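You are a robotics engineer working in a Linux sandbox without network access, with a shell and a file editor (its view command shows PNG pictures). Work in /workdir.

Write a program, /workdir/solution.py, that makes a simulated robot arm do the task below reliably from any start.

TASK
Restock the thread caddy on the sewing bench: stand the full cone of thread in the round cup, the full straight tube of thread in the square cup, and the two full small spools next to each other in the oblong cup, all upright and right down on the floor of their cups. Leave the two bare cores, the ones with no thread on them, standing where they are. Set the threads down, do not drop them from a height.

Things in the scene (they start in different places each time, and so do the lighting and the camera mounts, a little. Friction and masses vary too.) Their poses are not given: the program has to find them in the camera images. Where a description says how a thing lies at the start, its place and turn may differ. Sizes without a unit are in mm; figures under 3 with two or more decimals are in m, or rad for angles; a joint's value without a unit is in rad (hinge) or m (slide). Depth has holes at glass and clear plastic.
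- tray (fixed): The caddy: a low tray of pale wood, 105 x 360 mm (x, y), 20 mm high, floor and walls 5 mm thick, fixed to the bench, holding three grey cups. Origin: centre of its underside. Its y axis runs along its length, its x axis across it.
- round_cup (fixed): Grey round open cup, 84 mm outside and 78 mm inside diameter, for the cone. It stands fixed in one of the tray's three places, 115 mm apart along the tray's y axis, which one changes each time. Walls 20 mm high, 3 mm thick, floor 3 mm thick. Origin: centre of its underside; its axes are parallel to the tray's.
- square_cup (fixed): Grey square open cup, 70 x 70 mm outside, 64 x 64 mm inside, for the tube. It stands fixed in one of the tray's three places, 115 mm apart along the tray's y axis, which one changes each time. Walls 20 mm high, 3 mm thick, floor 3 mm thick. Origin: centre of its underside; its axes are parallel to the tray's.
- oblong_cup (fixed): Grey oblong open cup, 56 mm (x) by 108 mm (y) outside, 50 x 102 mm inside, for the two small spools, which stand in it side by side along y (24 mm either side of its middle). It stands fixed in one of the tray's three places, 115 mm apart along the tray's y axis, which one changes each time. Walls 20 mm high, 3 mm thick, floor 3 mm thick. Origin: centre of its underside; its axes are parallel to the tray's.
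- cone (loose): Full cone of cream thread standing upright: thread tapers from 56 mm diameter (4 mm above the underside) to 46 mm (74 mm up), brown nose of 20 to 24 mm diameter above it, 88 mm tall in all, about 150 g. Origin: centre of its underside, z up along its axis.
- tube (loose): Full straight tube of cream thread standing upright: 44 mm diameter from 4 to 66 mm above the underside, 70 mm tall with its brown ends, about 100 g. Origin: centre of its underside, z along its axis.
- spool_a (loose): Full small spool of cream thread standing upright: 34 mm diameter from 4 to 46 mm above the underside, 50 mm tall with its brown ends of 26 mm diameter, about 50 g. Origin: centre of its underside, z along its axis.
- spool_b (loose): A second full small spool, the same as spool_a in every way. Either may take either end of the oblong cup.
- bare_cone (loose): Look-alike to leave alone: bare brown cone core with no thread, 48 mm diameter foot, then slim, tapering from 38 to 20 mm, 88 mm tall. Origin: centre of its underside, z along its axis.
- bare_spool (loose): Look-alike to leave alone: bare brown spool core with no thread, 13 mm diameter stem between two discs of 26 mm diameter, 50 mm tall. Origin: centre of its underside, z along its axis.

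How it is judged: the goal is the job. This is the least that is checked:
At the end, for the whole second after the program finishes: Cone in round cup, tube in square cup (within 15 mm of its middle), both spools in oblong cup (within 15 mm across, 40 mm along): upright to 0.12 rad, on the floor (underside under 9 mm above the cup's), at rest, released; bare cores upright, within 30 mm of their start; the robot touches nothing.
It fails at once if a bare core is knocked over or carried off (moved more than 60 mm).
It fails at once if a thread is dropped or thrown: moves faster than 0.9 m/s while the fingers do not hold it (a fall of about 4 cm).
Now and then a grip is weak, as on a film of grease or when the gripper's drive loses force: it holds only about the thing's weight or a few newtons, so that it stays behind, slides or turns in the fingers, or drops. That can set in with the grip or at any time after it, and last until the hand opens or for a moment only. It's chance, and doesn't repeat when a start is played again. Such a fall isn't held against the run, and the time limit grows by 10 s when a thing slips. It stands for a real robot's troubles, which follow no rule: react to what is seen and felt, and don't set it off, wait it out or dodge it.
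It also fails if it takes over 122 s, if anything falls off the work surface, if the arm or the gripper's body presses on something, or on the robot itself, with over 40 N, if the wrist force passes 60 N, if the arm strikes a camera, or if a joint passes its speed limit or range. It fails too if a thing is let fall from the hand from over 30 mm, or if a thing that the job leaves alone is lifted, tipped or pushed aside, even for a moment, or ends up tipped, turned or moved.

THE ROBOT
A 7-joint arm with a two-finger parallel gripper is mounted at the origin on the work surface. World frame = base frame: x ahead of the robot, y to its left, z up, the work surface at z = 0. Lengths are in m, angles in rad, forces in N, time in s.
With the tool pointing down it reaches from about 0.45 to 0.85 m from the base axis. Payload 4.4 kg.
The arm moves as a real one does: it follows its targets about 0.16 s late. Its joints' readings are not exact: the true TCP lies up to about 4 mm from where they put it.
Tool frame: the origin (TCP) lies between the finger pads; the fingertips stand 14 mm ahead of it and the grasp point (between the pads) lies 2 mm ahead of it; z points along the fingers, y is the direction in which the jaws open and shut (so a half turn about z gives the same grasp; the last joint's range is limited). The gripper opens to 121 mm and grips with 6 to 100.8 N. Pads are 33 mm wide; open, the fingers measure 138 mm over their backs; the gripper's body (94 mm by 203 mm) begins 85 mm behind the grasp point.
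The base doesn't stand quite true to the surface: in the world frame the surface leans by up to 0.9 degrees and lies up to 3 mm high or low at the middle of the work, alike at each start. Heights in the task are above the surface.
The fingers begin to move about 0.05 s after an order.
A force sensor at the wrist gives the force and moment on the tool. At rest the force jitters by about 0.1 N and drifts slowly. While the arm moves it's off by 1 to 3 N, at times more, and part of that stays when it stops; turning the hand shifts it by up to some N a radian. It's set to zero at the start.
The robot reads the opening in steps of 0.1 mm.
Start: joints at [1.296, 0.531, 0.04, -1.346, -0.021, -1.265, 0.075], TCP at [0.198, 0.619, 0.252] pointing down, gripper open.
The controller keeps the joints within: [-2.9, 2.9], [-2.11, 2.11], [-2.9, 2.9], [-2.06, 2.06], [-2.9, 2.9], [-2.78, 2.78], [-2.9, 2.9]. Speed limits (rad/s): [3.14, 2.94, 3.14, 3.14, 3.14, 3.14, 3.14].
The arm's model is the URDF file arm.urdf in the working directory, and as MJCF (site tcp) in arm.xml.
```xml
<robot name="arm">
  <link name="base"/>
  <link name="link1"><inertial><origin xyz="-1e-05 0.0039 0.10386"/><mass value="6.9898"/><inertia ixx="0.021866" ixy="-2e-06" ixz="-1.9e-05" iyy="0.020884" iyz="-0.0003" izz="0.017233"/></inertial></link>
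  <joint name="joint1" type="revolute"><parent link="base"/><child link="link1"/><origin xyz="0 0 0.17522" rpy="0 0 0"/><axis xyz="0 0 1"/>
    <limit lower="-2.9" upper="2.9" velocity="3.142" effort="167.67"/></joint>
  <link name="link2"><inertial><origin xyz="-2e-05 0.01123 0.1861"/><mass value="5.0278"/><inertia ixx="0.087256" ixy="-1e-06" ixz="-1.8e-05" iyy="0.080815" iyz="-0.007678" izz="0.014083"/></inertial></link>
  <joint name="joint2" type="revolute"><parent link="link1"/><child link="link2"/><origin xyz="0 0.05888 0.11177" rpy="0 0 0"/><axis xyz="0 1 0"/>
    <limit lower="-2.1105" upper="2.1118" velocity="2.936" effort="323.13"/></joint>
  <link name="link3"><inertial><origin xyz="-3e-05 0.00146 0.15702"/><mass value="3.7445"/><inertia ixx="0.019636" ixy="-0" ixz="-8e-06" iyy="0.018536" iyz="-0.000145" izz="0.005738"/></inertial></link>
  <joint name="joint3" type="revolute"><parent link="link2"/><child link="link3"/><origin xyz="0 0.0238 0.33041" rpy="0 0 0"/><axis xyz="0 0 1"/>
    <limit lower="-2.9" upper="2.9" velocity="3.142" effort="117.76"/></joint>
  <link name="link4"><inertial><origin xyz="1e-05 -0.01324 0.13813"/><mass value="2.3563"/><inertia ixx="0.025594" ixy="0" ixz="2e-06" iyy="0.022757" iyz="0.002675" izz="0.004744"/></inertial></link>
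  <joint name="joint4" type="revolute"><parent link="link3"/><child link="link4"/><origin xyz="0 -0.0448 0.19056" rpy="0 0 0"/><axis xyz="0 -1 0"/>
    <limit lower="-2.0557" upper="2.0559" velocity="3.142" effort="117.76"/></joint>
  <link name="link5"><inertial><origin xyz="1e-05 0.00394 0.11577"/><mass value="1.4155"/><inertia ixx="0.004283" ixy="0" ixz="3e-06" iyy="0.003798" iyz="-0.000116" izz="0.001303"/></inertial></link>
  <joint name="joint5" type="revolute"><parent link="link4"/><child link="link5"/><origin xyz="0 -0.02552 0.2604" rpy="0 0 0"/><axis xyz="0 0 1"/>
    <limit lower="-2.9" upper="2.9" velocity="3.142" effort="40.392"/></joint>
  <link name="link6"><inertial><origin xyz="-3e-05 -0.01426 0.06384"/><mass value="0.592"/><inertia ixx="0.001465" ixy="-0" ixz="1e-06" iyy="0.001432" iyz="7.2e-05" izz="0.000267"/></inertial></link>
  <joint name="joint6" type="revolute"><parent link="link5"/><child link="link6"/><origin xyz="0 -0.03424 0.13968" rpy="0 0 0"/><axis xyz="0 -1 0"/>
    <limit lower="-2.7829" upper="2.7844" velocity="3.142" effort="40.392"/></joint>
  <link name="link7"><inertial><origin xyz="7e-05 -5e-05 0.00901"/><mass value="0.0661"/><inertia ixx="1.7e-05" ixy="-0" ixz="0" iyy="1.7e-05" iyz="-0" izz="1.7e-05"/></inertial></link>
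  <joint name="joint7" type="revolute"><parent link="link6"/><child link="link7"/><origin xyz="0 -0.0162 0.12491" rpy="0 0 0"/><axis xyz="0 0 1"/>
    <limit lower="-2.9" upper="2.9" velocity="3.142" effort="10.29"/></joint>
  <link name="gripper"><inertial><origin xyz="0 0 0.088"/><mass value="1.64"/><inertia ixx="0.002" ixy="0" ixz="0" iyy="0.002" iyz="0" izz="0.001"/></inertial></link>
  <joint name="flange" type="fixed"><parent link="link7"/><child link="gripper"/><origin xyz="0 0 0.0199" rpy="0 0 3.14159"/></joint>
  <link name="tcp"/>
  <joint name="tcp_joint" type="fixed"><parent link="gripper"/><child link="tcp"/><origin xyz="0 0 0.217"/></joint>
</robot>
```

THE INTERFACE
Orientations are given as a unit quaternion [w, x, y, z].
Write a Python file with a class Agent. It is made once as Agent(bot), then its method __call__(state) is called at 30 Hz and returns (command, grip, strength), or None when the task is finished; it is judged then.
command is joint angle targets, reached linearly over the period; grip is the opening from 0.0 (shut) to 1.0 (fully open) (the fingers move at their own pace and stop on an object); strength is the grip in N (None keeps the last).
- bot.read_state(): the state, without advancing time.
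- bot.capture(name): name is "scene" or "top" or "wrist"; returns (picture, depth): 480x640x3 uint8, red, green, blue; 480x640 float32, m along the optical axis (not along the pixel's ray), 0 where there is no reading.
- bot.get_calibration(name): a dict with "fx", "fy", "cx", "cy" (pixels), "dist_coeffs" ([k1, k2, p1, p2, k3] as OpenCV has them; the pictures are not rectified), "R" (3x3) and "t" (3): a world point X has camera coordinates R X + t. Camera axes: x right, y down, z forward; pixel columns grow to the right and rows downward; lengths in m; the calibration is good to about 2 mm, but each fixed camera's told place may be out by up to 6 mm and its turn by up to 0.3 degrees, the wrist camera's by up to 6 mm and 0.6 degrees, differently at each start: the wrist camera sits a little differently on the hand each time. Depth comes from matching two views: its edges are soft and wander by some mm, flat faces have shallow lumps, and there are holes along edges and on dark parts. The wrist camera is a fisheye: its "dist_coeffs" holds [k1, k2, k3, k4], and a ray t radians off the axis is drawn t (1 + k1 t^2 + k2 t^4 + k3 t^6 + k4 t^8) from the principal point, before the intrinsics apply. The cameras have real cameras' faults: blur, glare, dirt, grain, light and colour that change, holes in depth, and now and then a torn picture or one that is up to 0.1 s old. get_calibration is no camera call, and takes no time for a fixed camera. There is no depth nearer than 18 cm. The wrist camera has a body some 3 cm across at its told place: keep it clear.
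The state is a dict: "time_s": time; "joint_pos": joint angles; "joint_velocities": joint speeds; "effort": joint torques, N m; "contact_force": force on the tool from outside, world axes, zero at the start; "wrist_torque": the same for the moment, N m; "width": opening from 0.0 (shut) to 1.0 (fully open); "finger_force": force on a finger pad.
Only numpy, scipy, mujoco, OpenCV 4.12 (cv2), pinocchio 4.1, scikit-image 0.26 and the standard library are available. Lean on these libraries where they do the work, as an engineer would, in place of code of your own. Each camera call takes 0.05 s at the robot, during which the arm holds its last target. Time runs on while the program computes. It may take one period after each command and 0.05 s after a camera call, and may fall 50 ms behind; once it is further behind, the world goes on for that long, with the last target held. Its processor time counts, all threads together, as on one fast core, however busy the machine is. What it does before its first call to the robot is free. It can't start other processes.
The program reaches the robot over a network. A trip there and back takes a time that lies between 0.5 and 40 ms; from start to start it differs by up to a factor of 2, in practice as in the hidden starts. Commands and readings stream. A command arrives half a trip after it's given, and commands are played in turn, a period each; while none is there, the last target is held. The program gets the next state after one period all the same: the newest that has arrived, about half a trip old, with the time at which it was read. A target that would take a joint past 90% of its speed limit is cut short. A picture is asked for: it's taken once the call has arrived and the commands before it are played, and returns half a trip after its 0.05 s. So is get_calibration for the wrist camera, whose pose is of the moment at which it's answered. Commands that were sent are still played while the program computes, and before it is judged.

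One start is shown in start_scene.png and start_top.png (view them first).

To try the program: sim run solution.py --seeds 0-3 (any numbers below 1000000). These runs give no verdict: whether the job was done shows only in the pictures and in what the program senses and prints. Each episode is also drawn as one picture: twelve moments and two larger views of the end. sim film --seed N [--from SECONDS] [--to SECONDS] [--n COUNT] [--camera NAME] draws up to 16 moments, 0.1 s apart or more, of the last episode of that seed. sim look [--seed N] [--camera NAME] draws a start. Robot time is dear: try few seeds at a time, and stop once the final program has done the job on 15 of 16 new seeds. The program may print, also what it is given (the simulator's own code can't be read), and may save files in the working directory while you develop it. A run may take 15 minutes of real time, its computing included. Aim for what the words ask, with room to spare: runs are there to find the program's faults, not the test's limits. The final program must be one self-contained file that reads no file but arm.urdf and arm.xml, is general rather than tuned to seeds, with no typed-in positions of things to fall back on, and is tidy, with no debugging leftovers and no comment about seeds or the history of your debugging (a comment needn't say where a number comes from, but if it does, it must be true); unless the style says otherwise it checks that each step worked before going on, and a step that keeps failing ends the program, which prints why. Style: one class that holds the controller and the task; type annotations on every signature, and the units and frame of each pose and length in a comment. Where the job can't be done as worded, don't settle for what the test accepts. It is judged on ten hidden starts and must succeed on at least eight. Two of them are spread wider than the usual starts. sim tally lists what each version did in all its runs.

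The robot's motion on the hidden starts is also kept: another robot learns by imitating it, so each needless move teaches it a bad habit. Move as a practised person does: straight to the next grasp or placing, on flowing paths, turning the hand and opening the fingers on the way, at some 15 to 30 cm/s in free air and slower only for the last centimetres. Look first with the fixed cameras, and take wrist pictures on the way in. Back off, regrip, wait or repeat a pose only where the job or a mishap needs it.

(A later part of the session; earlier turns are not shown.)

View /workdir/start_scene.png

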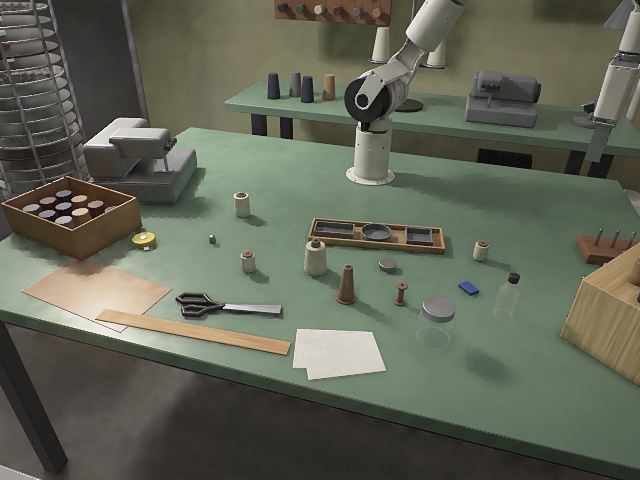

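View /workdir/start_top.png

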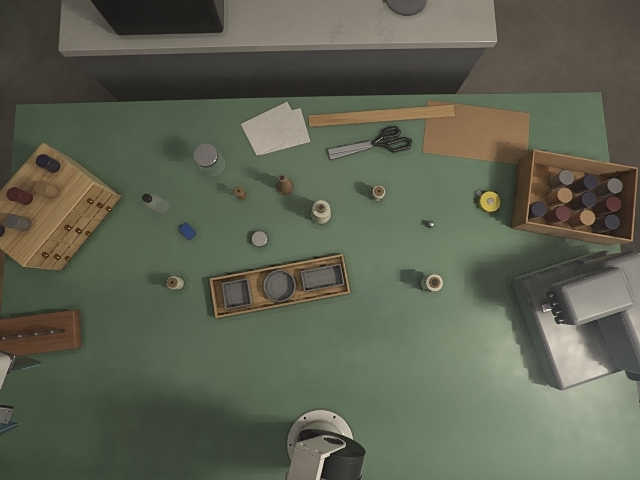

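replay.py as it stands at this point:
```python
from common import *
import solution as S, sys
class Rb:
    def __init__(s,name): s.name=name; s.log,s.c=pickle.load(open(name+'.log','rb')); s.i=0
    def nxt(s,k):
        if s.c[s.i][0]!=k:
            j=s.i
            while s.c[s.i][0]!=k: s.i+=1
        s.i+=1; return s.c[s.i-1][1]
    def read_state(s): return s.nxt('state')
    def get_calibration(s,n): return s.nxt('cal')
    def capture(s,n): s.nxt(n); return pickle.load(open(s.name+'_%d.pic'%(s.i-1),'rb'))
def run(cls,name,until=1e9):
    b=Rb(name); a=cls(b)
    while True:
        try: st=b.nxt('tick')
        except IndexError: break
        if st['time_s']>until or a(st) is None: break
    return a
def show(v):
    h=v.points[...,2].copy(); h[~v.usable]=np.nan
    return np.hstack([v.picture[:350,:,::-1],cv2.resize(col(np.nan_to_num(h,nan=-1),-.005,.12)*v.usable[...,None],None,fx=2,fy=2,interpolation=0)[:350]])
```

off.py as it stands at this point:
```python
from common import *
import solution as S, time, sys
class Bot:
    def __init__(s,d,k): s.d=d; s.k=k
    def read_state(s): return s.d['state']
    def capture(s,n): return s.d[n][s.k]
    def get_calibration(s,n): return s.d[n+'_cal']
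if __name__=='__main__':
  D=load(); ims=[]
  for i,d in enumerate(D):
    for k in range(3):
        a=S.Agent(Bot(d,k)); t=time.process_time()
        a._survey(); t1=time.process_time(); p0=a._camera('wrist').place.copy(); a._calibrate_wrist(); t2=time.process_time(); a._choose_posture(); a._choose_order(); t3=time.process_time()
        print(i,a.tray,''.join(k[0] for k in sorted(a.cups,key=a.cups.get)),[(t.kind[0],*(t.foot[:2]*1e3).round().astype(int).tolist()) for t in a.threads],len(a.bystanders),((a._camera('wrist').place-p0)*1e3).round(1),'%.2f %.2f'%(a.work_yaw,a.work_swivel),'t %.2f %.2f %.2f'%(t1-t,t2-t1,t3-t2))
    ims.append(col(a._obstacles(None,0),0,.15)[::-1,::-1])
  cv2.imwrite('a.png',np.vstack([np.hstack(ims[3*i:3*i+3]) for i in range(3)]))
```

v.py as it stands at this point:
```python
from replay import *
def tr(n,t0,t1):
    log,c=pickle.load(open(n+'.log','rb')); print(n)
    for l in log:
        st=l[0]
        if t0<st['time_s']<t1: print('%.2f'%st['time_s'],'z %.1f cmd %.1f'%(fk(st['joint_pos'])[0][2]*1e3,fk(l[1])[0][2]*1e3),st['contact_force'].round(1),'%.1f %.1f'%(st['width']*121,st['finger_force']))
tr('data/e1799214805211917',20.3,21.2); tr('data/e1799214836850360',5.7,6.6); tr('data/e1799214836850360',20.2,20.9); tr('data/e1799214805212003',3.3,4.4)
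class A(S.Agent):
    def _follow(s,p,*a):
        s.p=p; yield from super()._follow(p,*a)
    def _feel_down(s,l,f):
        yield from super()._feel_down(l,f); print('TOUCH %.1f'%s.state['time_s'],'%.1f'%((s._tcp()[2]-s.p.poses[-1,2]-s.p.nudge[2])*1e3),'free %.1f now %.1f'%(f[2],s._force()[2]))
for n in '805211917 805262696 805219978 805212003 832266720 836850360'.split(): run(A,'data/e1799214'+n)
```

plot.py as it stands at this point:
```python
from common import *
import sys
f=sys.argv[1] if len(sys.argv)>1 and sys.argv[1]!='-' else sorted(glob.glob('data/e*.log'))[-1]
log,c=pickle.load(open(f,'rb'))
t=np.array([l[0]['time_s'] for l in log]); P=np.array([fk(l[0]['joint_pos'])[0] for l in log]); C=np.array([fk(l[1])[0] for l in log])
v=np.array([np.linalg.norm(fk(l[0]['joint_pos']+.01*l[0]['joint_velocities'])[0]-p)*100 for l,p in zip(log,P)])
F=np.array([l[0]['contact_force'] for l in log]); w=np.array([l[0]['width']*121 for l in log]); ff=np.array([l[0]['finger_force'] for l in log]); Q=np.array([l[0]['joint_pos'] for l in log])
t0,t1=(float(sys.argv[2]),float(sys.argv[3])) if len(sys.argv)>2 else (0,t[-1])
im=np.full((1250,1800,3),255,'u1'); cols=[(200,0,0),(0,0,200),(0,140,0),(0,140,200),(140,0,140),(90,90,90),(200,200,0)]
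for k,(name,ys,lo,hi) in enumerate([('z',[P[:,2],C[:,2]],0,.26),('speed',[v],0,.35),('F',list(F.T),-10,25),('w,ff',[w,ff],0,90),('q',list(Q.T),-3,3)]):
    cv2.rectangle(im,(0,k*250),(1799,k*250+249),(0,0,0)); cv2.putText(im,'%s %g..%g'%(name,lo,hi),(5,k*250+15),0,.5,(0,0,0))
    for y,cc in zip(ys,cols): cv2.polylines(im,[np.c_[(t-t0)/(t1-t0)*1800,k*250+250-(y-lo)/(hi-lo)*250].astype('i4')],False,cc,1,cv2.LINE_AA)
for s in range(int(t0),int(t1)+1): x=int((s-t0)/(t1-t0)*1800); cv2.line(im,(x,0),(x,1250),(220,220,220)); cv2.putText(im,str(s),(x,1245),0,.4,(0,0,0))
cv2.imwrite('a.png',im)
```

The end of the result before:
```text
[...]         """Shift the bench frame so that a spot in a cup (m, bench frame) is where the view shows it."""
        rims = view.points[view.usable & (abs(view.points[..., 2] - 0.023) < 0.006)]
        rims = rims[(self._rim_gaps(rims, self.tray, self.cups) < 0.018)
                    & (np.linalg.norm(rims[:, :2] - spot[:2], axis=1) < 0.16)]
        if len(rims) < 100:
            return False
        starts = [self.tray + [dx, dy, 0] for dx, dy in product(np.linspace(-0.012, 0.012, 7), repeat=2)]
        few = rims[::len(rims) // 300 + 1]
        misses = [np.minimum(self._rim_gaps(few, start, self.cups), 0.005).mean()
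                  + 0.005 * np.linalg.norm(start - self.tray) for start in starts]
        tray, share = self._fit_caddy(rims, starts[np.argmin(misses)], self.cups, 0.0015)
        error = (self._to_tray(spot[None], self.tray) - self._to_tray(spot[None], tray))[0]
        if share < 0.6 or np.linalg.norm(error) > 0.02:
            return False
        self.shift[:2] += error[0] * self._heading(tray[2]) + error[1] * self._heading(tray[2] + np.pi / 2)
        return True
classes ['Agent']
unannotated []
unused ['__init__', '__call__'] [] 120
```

```bash
cd /workdir; cat > v.py <<'E'
from replay import *
import off
out=[]
lsa=S.linear_sum_assignment
def spy(c):
    r=lsa(c); m=r[1]; sw=min(c[i,m[5]]+c[5,m[i]]-c[i,m[i]]-c[5,m[5]] for i in(2,3)); cur.extend([c[range(4),m[:4]].max(),sw]); return r
S.linear_sum_assignment=spy
class A(S.Agent):
    def _fit_caddy(s,r,t,c,n):
        x=super()._fit_caddy(r,t,c,n)
        if c: cur.extend([len(r),x[1]])
        else: m=np.sort([np.minimum(s._rim_gaps(r,x[0],dict(zip(S.CUP_RIMS,p))),.008).mean() for p in S.permutations(S.CUP_PLACES)]); cur.append(m[1]/m[0])
        return x
bots=[off.Bot(d,k) for d in load() for k in range(3)]+[Rb(f[:-4]) for f in glob.glob('data/e*.log')]
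for b in bots:
    cur=[]
    try: a=A(b); a._survey(); a._calibrate_wrist(); out.append(cur)
    except Exception as e: print(repr(e))
print(len(out),'order ratio, rim points, share, worst unlike, spool/bare swap cost'); print(np.percentile(out,[0,10,50,100],axis=0))
E
export OMP_NUM_THREADS=1 OPENBLAS_NUM_THREADS=1; python v.py
```

```text
46 order ratio, rim points, share, worst unlike, spool/bare swap cost
[[   1.1632  854.        0.8586    0.3345   13.4828]
 [   1.18    967.        0.9032    0.8501   16.7039]
 [   1.2323 1084.        0.9284    1.6331   22.0444]
 [   1.3694 1250.        0.9583    3.2182   31.8087]]
```

```bash
cd /workdir; md5sum solution.py; sim run solution.py --seeds 100-107
```

```text
2fa350f17bf999cb9331ee89b51e5a63  solution.py
seed 100: ran (22.89 s, 0.13 s of it while the program computed)
  peaks (forces smoothed over 0.04 s; joint_speed as a share of its limit): {'wrist_N': 16.4, 'joint_speed': 0.23}
  printed:
    Done: the caddy is restocked.
seed 101: ran (24.66 s, 0.12 s of it while the program computed)
  peaks (forces smoothed over 0.04 s; joint_speed as a share of its limit): {'wrist_N': 15.37, 'joint_speed': 0.31}
  printed:
    4.3 s, cone: the grip has gone weak.
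    Done: the caddy is restocked.
seed 102: ran (22.78 s, 0.14 s of it while the program computed)
  peaks (forces smoothed over 0.04 s; joint_speed as a share of its limit): {'wrist_N': 16.52, 'joint_speed': 0.24}
  printed:
    Done: the caddy is restocked.
seed 103: ran (23.73 s, 0.13 s of it while the program computed)
  peaks (forces smoothed over 0.04 s; joint_speed as a share of its limit): {'wrist_N': 13.39, 'joint_speed': 0.34}
  printed:
    5.5 s, spool: it did not touch down at the height expected.
    Done: the caddy is restocked.
seed 104: ran (23.31 s, 0.1 s of it while the program computed)
  peaks (forces smoothed over 0.04 s; joint_speed as a share of its limit): {'wrist_N': 15.9, 'joint_speed': 0.43}
  printed:
    Done: the caddy is restocked.
seed 105: ran (23.04 s, 0.1 s of it while the program computed)
  peaks (forces smoothed over 0.04 s; joint_speed as a share of its limit): {'wrist_N': 15.97, 'joint_speed': 0.24}
  printed:
    Done: the caddy is restocked.
seed 106: ran (22.82 s, 0.12 s of it while the program computed)
  peaks (forces smoothed over 0.04 s; joint_speed as a share of its limit): {'wrist_N': 15.99, 'joint_speed': 0.26}
  printed:
    Done: the caddy is restocked.
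seed 107: ran (25.53 s, 0.1 s of it while the program computed)
  peaks (forces smoothed over 0.04 s; joint_speed as a share of its limit): {'wrist_N': 15.94, 'joint_speed': 0.33}
  printed:
    13.2 s, spool: it did not touch down at the height expected.
    Done: the caddy is restocked.
seed 100 drawn, picture: /workdir/pics/film_36_100.png
seed 101 drawn, picture: /workdir/pics/film_36_101.png
seed 102 drawn, picture: /workdir/pics/film_36_102.png
seed 103 drawn, picture: /workdir/pics/film_36_103.png
seed 104 drawn, picture: /workdir/pics/film_36_104.png
seed 105 drawn, picture: /workdir/pics/film_36_105.png
seed 106 drawn, picture: /workdir/pics/film_36_106.png
seed 107 drawn, picture: /workdir/pics/film_36_107.png
8 run
```

```bash
cd /workdir; sim run solution.py --seeds 108-115; sim film --seed 100 --from 0 --to 22.8 --n 2 --camera scene
```

```text
seed 108: ran (25.23 s, 0.12 s of it while the program computed)
  peaks (forces smoothed over 0.04 s; joint_speed as a share of its limit): {'wrist_N': 15.09, 'joint_speed': 0.25}
  printed:
    Done: the caddy is restocked.
seed 109: ran (22.94 s, 0.12 s of it while the program computed)
  peaks (forces smoothed over 0.04 s; joint_speed as a share of its limit): {'wrist_N': 16.05, 'joint_speed': 0.43}
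  printed:
    Done: the caddy is restocked.
seed 110: ran (22.97 s, 0.12 s of it while the program computed)
  peaks (forces smoothed over 0.04 s; joint_speed as a share of its limit): {'wrist_N': 16.11, 'joint_speed': 0.3}
  printed:
    Done: the caddy is restocked.
seed 111: ran (24.46 s, 0.13 s of it while the program computed)
  peaks (forces smoothed over 0.04 s; joint_speed as a share of its limit): {'wrist_N': 15.82, 'joint_speed': 0.28}
  printed:
    Done: the caddy is restocked.
seed 112: ran (23.34 s, 0.11 s of it while the program computed)
  peaks (forces smoothed over 0.04 s; joint_speed as a share of its limit): {'wrist_N': 14.22, 'joint_speed': 0.23}
  printed:
    11.2 s, spool: it did not touch down at the height expected.
    16.3 s, cone: it did not touch down at the height expected.
    Done: the caddy is restocked.
seed 113: ran (25.12 s, 0.1 s of it while the program computed)
  peaks (forces smoothed over 0.04 s; joint_speed as a share of its limit): {'wrist_N': 15.67, 'joint_speed': 0.33}
  printed:
    Done: the caddy is restocked.
seed 114: ran (22.51 s, 0.12 s of it while the program computed)
  peaks (forces smoothed over 0.04 s; joint_speed as a share of its limit): {'wrist_N': 16.43, 'joint_speed': 0.25}
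  printed:
    Done: the caddy is restocked.
seed 115: ran (23.29 s, 0.1 s of it while the program computed)
  peaks (forces smoothed over 0.04 s; joint_speed as a share of its limit): {'wrist_N': 16.33, 'joint_speed': 0.39}
  printed:
    Done: the caddy is restocked.
seed 108 drawn, picture: /workdir/pics/film_44_108.png
seed 109 drawn, picture: /workdir/pics/film_44_109.png
seed 110 drawn, picture: /workdir/pics/film_44_110.png
seed 111 drawn, picture: /workdir/pics/film_44_111.png
seed 112 drawn, picture: /workdir/pics/film_44_112.png
seed 113 drawn, picture: /workdir/pics/film_44_113.png
seed 114 drawn, picture: /workdir/pics/film_44_114.png
seed 115 drawn, picture: /workdir/pics/film_44_115.png
8 run
picture: /workdir/pics/part_0_100.png
```

```bash
cd /workdir; cat > v.py <<'E'
import cv2,glob,numpy as np
T=[]
for s in range(100,116):
    f=cv2.imread(glob.glob('pics/film_*_%d.png'%s)[0])
    up=lambda x:cv2.resize(x,(470,190),interpolation=cv2.INTER_CUBIC)
    a=np.vstack([up(f[80:160,60:258]),up(f[530:610,960:1158])]); cv2.putText(a,str(s),(3,16),0,.6,(0,255,255),2)
    w=cv2.resize(f[675:975,200:400],(253,380)); t=cv2.resize(f[810:1000,770:1030],(277,202)); t=np.vstack([t,np.zeros((178,277,3),'u1')])
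    T.append(np.hstack([a,w,t]))
for k in (0,1): cv2.imwrite('ab'[k]+'.png',np.vstack([np.hstack(T[8*k+2*i:8*k+2*i+2]) for i in range(4)]))
E
python v.py; sim tally | tail -25
```

View /workdir/a.png

View /workdir/b.png

```text
version 1, grab.py: 10 runs, on seeds 0-9; peak wrist force 0 N, highest fall 0 mm, largest shift of a thing to be left alone 0 mm
version 2, v0.py: 1 runs, on seeds 0; peak wrist force 47 N, highest fall 0 mm, largest shift of a thing to be left alone 0 mm
version 3, dbg.py: 5 runs, on seeds 1-5; peak wrist force 17 N, highest fall 0 mm, largest shift of a thing to be left alone 0 mm
version 4, lay.py: 1 runs, on seeds 6; peak wrist force 6 N, highest fall 0 mm, largest shift of a thing to be left alone 0 mm
version 5, lay.py: 1 runs, on seeds 6; peak wrist force 15 N, highest fall 0 mm, largest shift of a thing to be left alone 0 mm
version 6, lay.py: 1 runs, on seeds 7; peak wrist force 17 N, highest fall 0 mm, largest shift of a thing to be left alone 0 mm
version 7, drop.py: 1 runs, on seeds 8; peak wrist force 14 N, highest fall 27 mm, largest shift of a thing to be left alone 2 mm
version 8, dbg.py: 6 runs, on seeds 10-15; peak wrist force 18 N, highest fall 0 mm, largest shift of a thing to be left alone 0 mm
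version 9, drop.py: 1 runs, on seeds 16; peak wrist force 18 N, highest fall 29 mm, largest shift of a thing to be left alone 0 mm
version 10, drop2.py: 1 runs, on seeds 17; peak wrist force 16 N, highest fall 18 mm, largest shift of a thing to be left alone 0 mm
version 11, solution.py as it stands: 16 runs, on seeds 100-115; peak wrist force 16 N, highest fall 0 mm, largest shift of a thing to be left alone 0 mm
```

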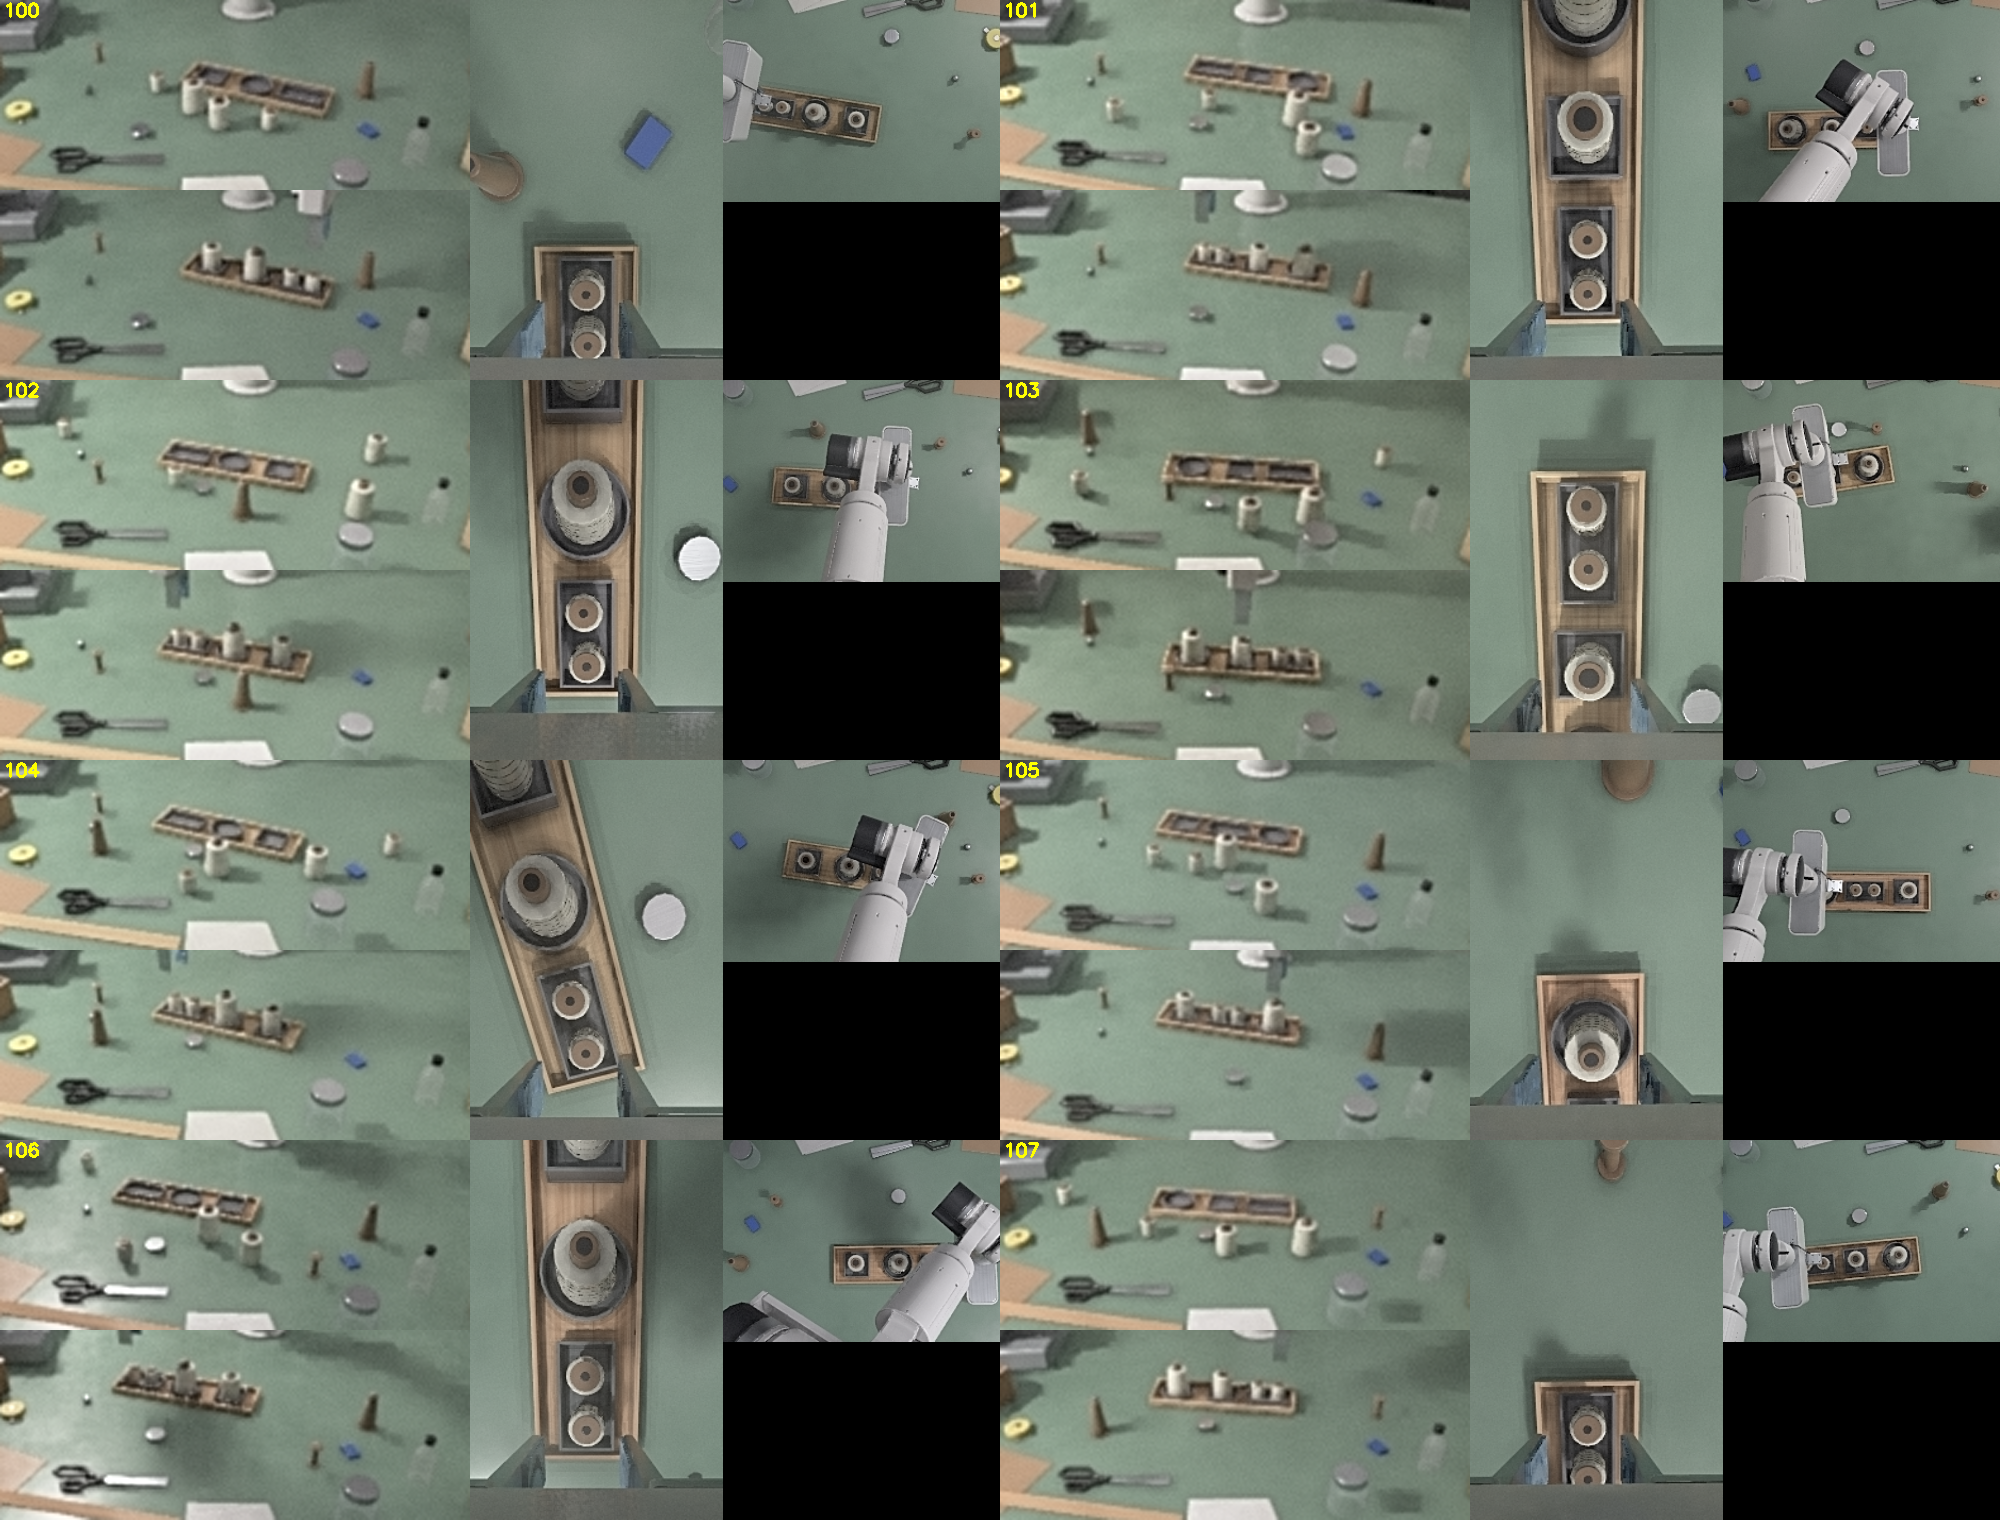

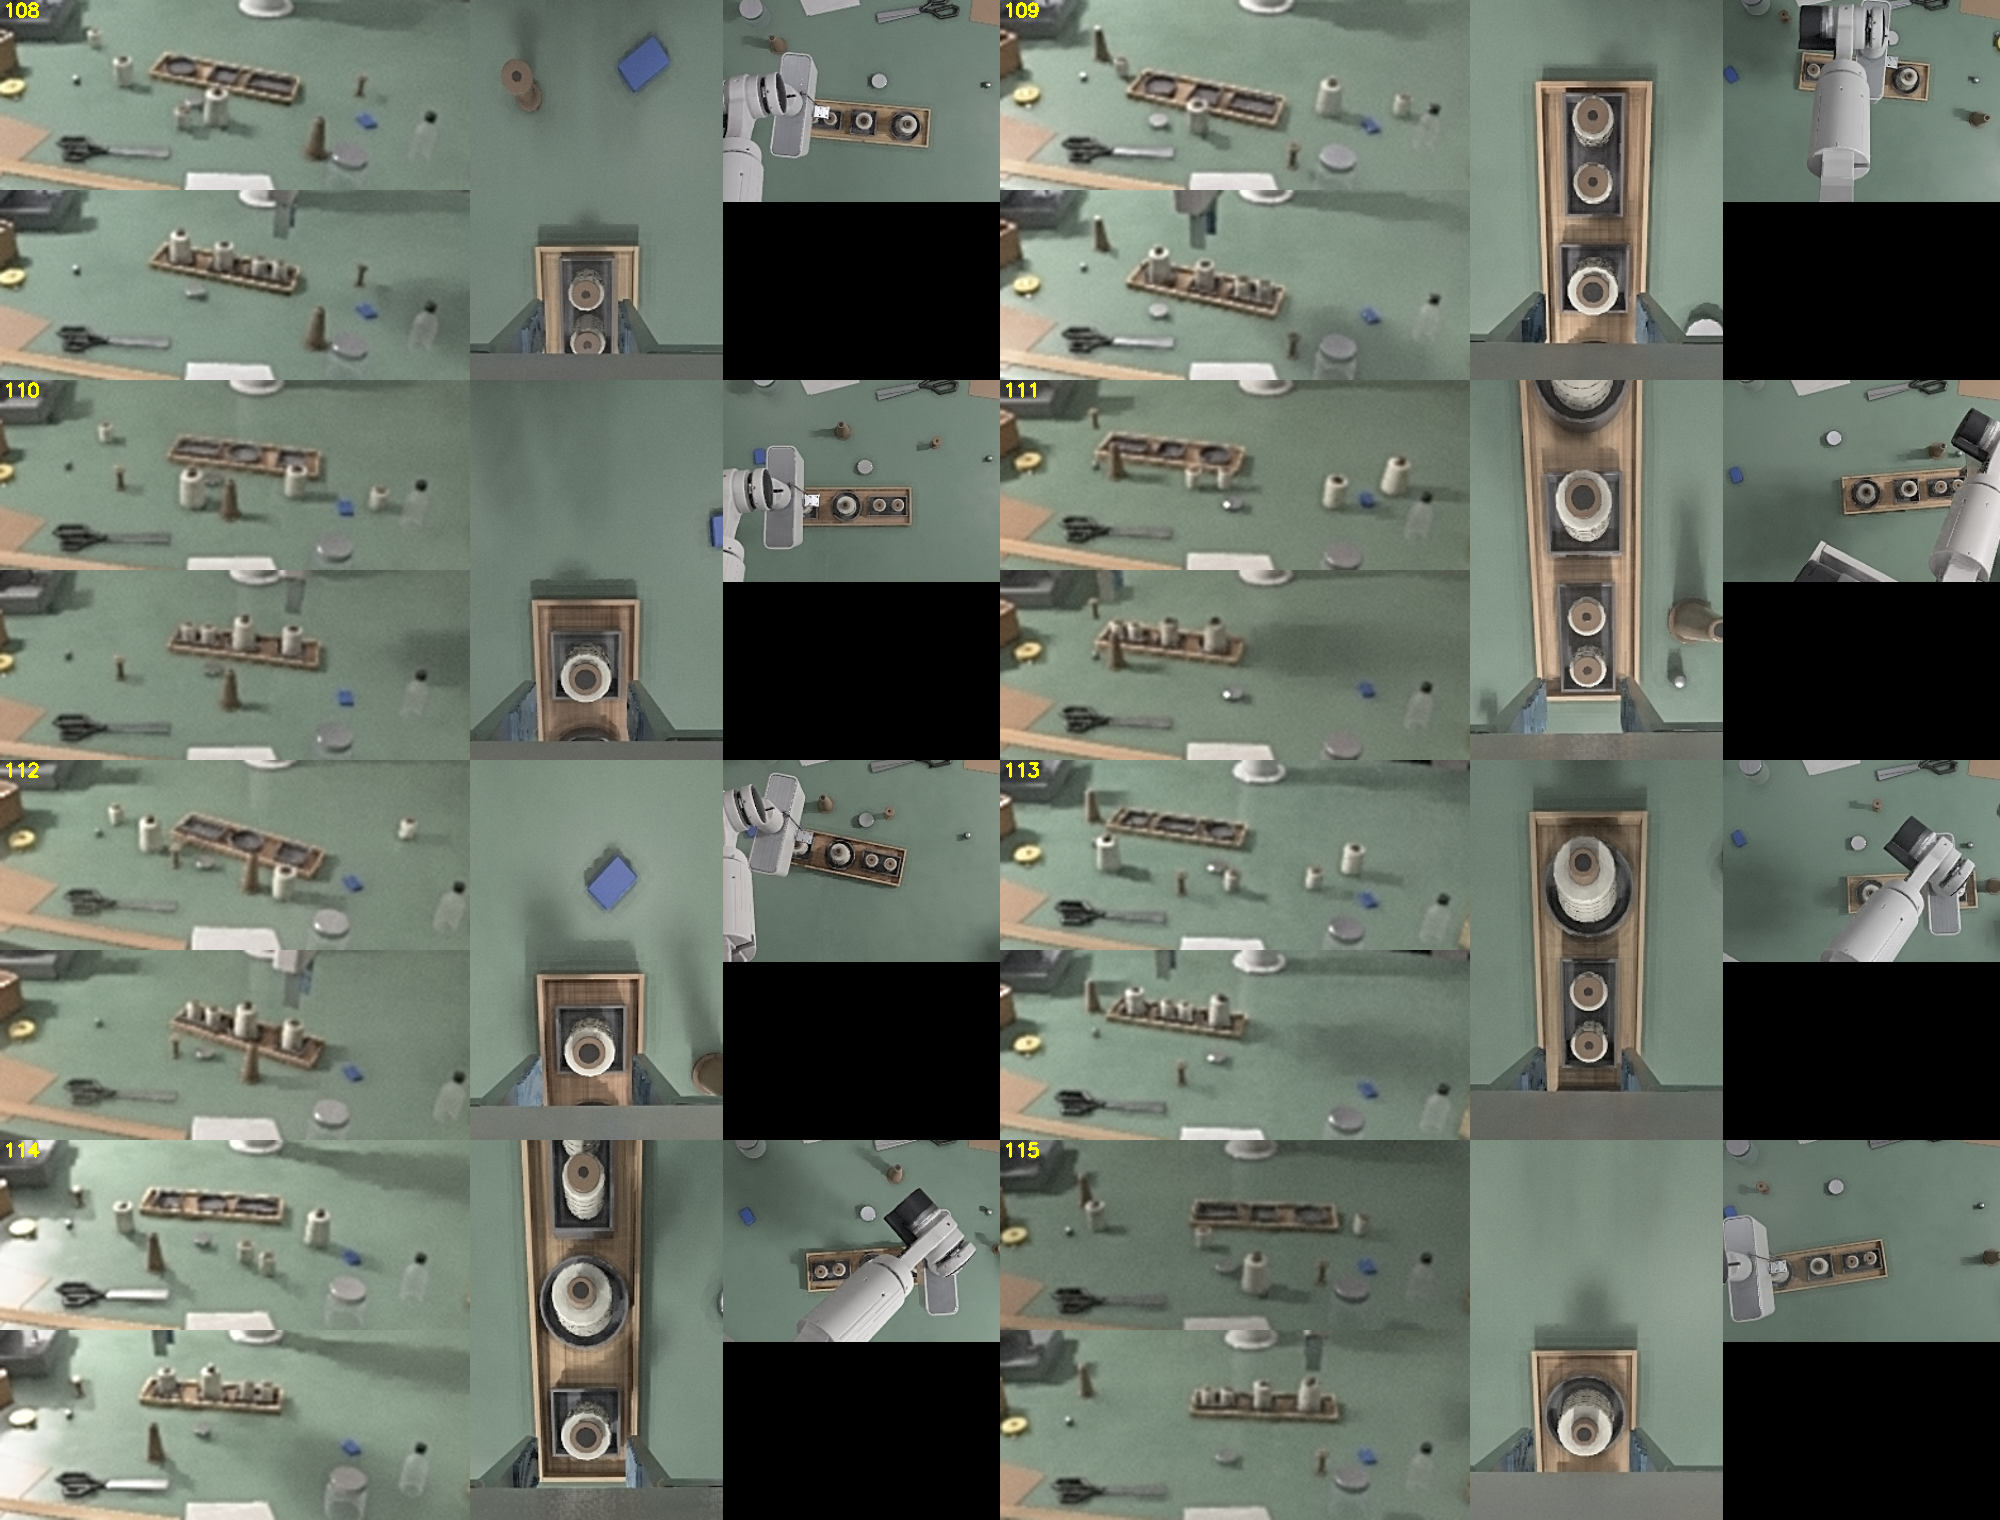

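```bash
cd /workdir; rm -rf data __pycache__ a.png b.png o1.txt v.py v2.py v0.py off.py off2.py grab.py common.py plot.py replay.py fuzz.py dbg.py lay.py drop.py drop2.py; md5sum solution.py; ls
```

```text
2fa350f17bf999cb9331ee89b51e5a63  solution.py
arm.urdf
arm.xml
pics
solution.py
start_scene.png
start_top.png
```

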